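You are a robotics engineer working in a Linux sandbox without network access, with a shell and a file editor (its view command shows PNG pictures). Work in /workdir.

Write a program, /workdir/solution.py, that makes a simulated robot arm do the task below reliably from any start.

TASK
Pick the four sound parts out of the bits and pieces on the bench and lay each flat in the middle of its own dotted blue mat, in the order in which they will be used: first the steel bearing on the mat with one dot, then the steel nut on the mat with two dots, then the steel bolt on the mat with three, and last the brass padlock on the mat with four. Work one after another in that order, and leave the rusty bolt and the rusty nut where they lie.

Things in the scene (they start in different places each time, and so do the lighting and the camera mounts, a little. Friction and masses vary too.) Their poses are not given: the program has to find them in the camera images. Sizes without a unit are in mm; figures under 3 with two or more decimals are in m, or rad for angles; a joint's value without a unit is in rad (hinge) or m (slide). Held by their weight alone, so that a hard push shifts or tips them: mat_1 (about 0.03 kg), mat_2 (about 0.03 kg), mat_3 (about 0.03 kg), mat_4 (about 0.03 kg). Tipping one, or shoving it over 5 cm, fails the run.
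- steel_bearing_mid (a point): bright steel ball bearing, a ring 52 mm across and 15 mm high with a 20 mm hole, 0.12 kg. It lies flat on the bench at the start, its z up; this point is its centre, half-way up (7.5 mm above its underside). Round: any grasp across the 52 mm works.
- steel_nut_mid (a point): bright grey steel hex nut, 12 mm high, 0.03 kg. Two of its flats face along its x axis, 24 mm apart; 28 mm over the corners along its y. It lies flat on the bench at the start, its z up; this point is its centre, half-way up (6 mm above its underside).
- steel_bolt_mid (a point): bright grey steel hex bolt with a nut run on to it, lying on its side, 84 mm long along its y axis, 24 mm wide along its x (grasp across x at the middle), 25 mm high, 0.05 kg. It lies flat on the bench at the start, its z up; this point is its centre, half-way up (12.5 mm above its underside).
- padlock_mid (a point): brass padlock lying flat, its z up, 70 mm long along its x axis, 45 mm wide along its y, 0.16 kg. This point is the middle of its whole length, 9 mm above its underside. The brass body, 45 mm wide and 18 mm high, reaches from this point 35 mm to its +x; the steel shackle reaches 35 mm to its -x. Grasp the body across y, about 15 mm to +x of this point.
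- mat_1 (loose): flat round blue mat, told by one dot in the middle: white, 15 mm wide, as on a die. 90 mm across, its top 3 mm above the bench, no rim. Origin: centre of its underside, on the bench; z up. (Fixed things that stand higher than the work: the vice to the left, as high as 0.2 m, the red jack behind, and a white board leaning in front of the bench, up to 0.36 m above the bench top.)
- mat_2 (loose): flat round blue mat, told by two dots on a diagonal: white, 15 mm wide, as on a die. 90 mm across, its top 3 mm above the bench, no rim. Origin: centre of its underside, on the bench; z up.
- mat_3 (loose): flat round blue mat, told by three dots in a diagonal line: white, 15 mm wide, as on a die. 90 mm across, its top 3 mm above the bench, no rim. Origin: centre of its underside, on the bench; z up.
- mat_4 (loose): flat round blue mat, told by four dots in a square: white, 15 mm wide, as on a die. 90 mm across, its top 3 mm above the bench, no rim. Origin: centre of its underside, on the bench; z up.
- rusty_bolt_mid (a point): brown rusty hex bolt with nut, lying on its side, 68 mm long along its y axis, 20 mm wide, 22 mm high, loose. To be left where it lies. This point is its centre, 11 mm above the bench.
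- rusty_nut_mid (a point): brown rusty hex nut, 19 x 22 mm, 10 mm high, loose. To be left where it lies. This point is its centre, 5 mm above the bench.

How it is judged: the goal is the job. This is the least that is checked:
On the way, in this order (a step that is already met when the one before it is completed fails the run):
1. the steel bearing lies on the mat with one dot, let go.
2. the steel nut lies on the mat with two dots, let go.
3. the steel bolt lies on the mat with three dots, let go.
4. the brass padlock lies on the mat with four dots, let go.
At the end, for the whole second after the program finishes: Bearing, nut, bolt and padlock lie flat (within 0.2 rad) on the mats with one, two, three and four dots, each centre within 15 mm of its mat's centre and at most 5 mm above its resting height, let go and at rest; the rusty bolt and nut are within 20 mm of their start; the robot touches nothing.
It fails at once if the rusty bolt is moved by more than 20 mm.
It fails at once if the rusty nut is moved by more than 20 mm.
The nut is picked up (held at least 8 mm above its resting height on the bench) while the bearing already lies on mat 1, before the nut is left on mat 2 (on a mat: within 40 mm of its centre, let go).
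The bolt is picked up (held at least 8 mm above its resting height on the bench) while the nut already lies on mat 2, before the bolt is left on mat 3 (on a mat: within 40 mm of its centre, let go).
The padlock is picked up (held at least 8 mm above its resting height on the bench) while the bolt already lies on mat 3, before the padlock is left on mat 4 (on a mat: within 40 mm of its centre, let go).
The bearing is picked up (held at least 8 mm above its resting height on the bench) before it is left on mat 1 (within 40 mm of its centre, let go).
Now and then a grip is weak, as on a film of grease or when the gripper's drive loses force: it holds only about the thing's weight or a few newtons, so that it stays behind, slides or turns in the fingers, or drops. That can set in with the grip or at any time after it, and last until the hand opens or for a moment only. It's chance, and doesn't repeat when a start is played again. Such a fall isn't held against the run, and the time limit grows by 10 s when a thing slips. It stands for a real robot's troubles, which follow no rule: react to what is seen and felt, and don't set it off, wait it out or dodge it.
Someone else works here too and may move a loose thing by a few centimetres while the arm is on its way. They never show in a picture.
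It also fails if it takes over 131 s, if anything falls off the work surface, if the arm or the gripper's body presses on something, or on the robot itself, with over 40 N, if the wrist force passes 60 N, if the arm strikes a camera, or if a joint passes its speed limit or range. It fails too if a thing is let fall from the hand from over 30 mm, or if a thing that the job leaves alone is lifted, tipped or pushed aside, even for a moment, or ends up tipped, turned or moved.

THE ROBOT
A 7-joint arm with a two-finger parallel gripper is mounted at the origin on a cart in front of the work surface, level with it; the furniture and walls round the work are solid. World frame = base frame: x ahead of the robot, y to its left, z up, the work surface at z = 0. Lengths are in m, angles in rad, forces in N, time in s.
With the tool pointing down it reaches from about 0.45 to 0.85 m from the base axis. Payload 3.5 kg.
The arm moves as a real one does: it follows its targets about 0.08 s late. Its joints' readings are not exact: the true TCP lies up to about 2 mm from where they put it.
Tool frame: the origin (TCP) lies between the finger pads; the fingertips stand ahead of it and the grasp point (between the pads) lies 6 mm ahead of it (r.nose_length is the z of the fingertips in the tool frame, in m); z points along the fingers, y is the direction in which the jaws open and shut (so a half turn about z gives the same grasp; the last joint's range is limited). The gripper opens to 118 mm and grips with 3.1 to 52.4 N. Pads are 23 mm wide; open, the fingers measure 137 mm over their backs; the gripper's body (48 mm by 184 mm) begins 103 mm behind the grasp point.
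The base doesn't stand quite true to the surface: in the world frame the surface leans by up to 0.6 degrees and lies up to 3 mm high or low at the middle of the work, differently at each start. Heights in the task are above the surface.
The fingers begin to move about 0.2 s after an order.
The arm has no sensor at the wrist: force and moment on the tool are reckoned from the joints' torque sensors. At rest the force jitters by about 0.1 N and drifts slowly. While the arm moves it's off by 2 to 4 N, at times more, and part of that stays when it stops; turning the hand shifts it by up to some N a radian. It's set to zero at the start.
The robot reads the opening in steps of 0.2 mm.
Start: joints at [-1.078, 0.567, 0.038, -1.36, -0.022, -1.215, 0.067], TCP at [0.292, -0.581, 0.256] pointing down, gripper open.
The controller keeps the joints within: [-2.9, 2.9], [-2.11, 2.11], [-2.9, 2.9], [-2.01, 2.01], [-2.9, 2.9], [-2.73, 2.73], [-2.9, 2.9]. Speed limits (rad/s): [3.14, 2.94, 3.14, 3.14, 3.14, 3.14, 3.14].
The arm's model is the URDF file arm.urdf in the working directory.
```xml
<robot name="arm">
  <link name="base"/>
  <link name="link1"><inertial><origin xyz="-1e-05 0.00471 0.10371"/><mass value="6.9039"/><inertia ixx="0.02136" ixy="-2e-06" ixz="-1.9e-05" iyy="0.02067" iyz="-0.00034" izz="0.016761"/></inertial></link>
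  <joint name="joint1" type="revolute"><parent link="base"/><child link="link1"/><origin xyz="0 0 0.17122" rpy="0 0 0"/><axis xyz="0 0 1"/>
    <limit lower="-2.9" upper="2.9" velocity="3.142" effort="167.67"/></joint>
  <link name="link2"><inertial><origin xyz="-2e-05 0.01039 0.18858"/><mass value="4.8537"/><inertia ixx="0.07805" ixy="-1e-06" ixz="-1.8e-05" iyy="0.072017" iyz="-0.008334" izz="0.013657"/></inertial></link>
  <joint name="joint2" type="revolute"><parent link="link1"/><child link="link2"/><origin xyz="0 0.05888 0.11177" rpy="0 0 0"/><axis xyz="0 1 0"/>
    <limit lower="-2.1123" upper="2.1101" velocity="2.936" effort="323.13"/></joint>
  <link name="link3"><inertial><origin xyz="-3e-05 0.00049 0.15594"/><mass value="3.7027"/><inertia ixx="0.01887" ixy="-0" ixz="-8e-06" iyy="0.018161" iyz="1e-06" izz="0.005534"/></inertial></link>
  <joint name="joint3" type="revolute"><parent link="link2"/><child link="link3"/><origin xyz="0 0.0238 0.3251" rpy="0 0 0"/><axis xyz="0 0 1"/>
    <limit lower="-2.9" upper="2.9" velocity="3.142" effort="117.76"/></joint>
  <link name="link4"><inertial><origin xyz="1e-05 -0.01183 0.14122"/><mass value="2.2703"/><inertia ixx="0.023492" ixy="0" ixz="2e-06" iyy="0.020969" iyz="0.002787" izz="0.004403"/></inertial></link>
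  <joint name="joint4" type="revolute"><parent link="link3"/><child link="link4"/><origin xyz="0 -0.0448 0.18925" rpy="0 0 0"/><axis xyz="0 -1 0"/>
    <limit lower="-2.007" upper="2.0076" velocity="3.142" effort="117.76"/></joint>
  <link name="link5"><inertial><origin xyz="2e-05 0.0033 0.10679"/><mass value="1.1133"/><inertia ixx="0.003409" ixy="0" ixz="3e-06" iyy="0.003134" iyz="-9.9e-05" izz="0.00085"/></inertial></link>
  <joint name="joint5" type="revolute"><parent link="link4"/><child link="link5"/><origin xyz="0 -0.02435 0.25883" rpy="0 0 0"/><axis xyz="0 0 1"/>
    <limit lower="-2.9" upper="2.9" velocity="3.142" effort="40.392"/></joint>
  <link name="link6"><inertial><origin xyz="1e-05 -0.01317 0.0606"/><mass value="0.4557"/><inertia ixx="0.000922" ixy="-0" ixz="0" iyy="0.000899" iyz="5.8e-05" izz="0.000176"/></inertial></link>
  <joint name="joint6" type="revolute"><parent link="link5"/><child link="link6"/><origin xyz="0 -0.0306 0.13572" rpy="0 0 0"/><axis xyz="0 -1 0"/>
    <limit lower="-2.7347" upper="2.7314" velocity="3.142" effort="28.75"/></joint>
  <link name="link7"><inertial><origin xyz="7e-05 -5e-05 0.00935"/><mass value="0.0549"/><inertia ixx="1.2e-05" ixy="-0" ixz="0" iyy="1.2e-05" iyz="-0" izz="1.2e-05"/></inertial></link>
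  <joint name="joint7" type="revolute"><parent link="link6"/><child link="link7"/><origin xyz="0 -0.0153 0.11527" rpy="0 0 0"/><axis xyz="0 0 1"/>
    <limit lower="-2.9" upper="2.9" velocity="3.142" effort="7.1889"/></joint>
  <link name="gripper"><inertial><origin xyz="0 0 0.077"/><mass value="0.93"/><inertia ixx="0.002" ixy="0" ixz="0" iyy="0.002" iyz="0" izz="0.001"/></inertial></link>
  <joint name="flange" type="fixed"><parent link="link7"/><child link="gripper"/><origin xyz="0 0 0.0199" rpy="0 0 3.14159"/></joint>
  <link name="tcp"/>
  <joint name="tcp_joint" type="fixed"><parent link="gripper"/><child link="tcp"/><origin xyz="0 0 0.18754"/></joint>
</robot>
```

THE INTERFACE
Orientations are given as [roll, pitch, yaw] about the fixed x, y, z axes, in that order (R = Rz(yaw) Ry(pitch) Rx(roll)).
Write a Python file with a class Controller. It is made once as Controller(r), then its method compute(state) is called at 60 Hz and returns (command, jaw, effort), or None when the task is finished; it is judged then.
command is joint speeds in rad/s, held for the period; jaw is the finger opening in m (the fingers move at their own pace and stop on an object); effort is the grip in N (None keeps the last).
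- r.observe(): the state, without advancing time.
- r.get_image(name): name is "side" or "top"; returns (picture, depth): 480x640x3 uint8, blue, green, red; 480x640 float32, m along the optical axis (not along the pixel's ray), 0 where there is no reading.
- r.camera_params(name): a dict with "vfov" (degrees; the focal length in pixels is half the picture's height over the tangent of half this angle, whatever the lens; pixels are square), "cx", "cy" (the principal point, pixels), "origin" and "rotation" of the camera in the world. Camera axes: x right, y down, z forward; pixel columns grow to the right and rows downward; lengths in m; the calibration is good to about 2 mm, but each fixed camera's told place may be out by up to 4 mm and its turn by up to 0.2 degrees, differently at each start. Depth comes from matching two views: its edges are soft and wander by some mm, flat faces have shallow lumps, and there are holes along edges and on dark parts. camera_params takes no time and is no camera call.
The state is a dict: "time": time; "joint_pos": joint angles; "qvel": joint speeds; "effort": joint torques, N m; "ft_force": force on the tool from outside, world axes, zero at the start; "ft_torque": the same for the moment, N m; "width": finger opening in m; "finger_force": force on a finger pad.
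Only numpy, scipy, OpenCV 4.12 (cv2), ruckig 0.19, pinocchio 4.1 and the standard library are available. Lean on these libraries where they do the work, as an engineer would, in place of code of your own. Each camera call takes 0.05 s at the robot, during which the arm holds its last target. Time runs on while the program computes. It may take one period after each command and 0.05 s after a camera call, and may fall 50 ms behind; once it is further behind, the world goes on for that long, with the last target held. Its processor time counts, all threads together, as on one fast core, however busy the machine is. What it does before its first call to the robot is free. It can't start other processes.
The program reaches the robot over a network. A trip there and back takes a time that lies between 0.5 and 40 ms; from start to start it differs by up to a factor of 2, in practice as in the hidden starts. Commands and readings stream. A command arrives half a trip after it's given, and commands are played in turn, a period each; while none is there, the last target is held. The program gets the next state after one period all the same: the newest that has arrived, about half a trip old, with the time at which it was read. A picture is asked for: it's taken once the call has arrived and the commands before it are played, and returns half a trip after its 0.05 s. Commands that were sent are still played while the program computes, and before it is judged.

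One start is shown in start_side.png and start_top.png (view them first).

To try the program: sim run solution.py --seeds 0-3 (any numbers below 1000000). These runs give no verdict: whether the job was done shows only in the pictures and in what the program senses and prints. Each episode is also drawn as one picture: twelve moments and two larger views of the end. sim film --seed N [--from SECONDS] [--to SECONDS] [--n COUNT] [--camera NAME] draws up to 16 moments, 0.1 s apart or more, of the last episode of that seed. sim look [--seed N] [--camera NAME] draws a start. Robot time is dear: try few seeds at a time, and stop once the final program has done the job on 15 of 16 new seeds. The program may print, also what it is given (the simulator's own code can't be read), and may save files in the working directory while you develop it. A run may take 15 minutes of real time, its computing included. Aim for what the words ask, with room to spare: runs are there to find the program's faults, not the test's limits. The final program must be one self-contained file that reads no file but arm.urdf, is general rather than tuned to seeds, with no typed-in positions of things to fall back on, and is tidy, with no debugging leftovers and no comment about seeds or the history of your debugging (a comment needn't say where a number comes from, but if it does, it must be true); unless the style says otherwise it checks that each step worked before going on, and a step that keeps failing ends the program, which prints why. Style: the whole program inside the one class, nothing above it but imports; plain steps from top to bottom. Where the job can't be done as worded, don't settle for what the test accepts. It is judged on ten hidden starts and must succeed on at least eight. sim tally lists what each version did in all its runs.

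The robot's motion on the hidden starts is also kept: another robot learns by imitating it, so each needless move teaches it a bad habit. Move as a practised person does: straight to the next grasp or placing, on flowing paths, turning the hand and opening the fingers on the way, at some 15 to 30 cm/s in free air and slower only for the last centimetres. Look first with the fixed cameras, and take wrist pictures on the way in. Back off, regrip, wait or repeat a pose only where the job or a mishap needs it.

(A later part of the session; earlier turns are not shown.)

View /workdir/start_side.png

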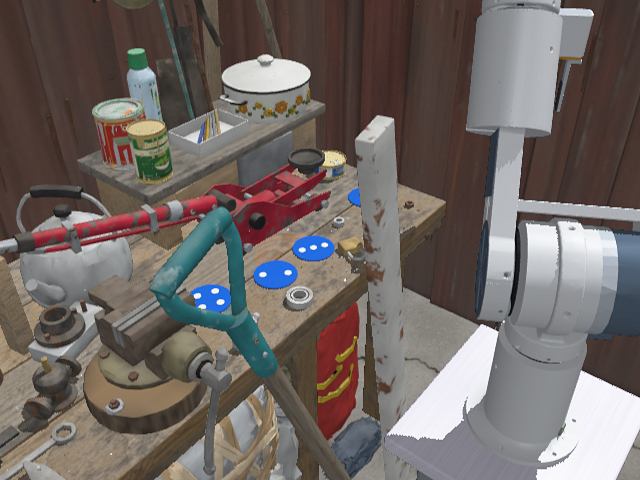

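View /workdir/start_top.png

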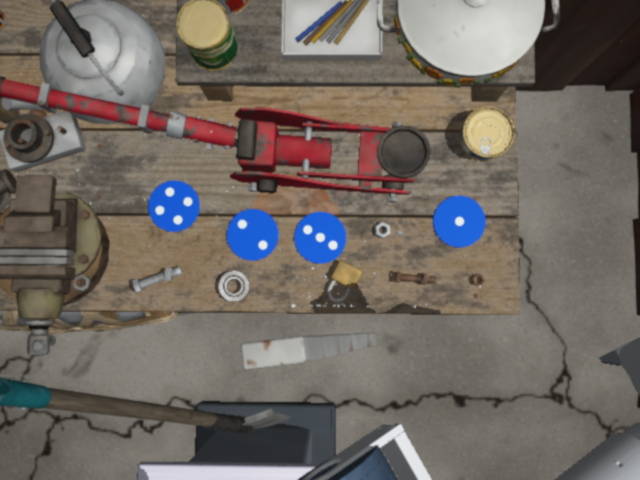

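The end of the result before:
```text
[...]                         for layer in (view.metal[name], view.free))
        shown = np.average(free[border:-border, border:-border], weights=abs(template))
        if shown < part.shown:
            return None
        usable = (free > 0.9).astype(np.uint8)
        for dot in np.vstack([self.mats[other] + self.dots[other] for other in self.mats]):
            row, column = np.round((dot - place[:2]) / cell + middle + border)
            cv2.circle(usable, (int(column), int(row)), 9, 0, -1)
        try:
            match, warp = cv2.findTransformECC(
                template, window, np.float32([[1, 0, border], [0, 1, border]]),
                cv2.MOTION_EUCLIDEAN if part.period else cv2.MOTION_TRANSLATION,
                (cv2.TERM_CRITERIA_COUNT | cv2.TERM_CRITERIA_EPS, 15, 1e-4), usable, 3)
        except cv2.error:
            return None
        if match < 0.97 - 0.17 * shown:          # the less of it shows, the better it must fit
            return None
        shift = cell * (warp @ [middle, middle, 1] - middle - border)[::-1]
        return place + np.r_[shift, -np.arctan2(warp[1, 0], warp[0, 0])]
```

```bash
cd /workdir && python3 -c "
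import cv2,numpy as np,glob
fs=sorted(glob.glob('pics/film_84_20*.png'))+sorted(glob.glob('pics/film_92_2*.png'))
t=[]
for f in fs:
    im=cv2.imread(f)[860:990,770:950].copy()
    im=cv2.resize(im,None,fx=2.5,fy=2.5,interpolation=cv2.INTER_CUBIC)
    cv2.putText(im,f[-7:-4],(10,30),0,1,(0,255,255),2)
    t.append(im)
cv2.imwrite('pics/endside.png',np.vstack([np.hstack(t[4*k:4*k+4]) for k in range(4)]))
"; sim film --seed 214 --from 0 --to 11 --n 12 --camera top
```

View /workdir/pics/endside.png

```text
picture: /workdir/pics/part_2_214.png
```

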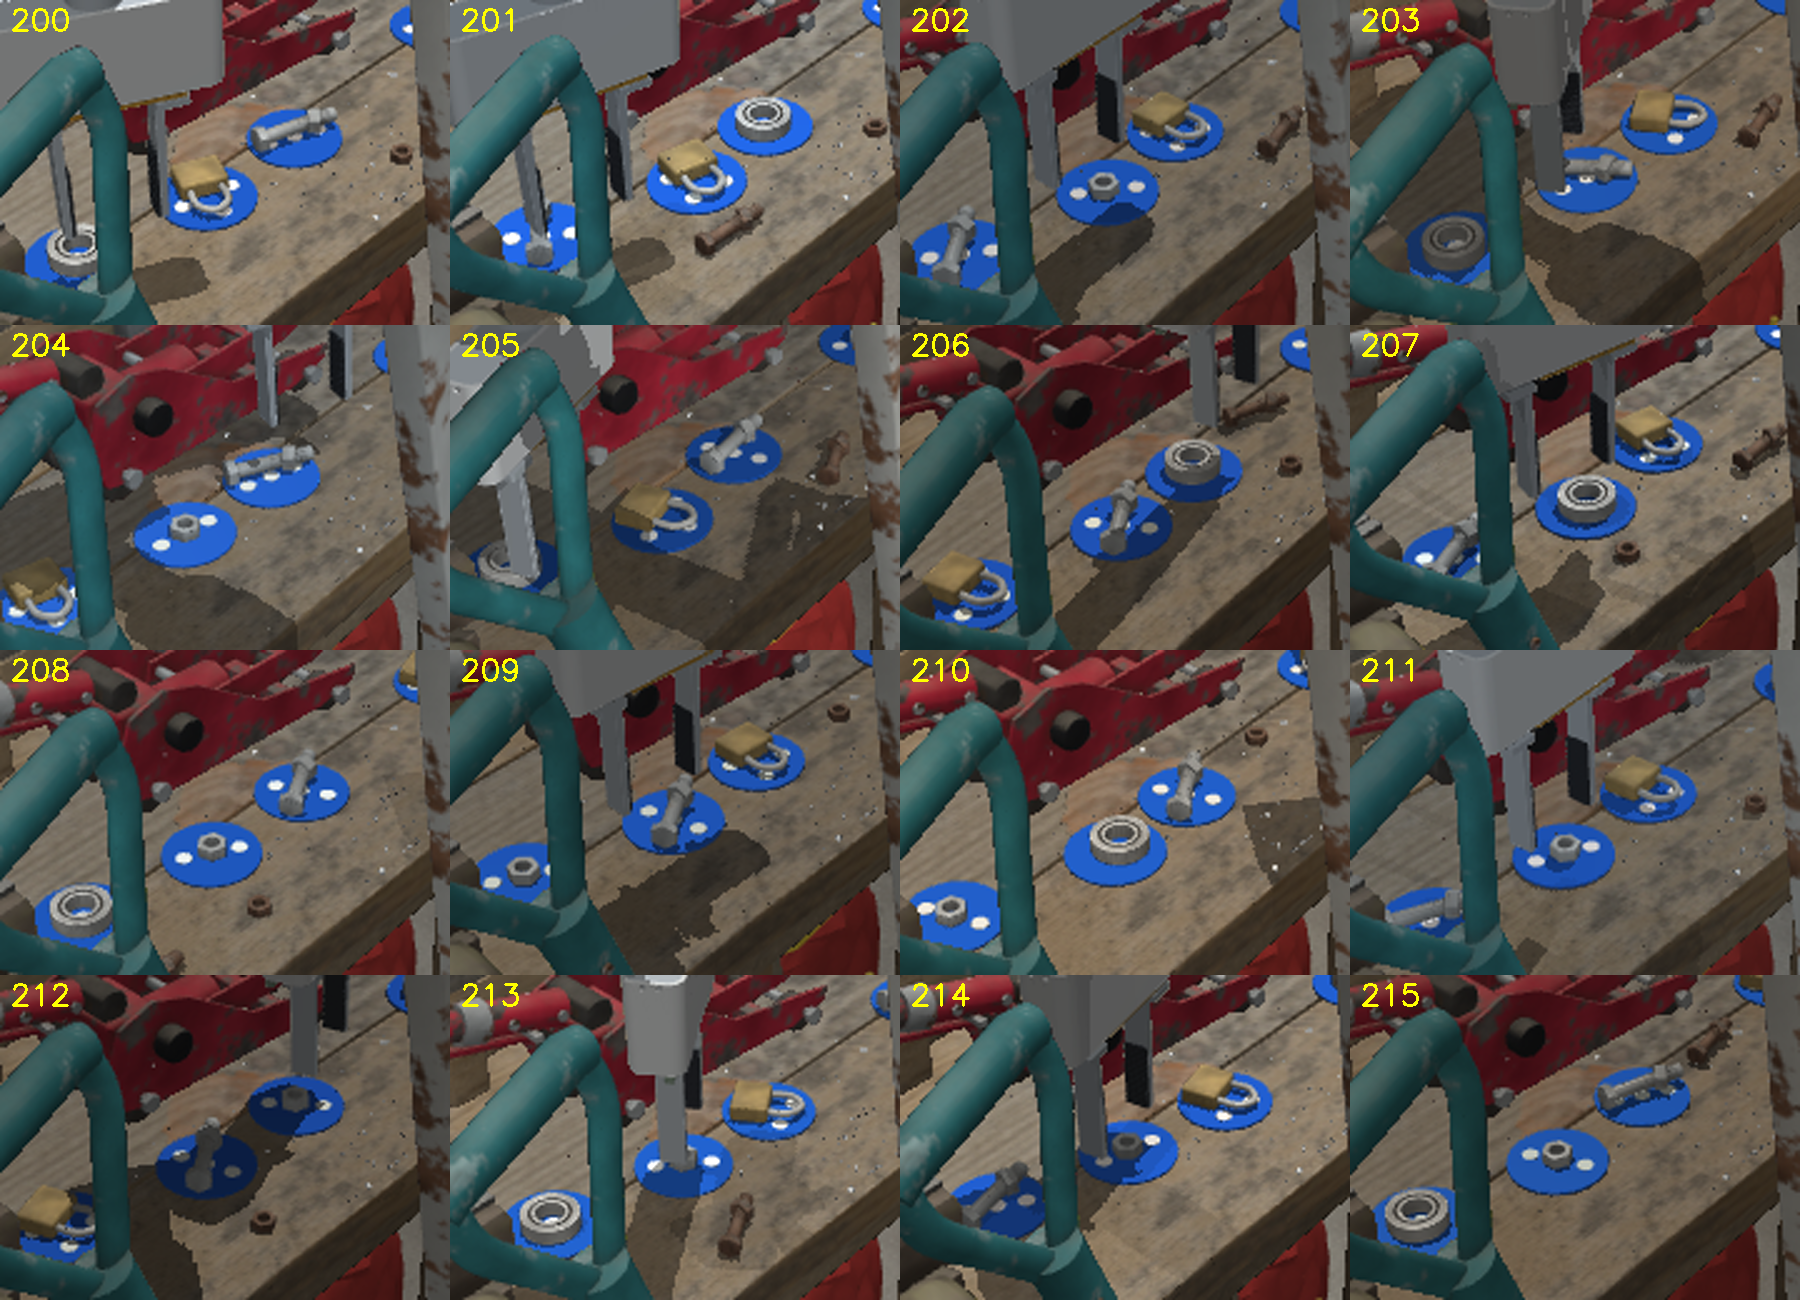

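View /workdir/pics/part_2_214.png

```bash
cd /workdir && grep -n -i -E "dbg|seed|debug|open\(|imwrite" solution.py; sim tally | tail -1
```

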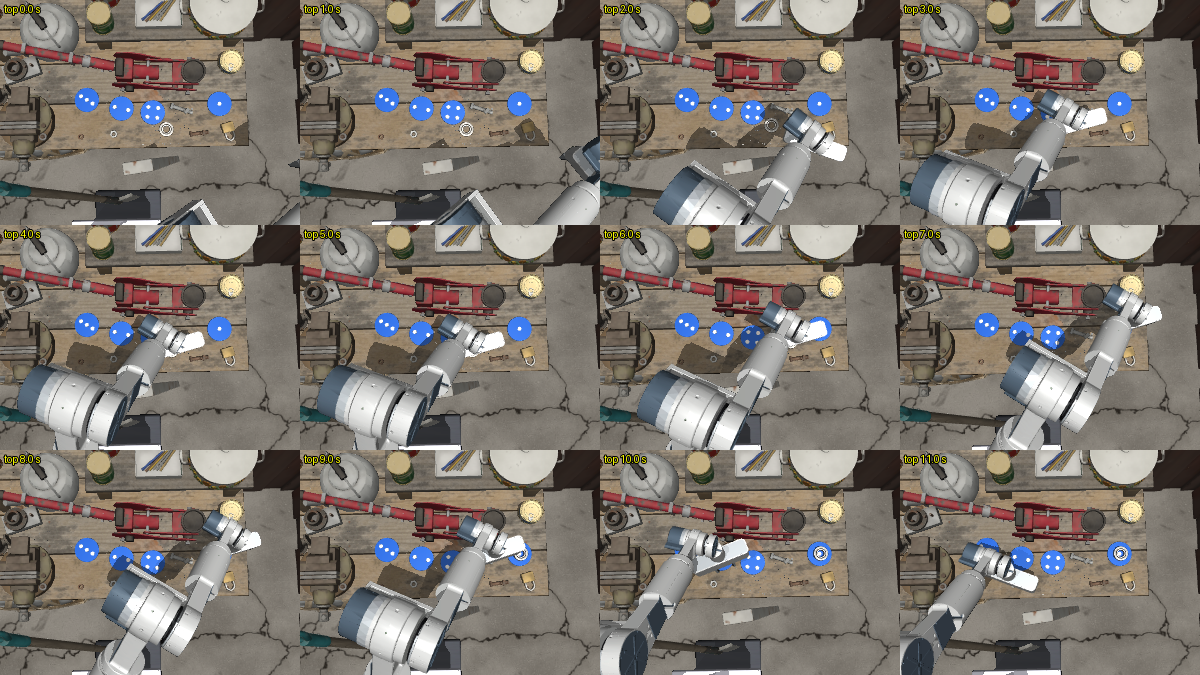

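```text
version 13, solution.py as it stands: 16 runs, on seeds 200-215; peak wrist force 25 N, highest fall 1 mm, largest shift of a thing to be left alone 0 mm
```

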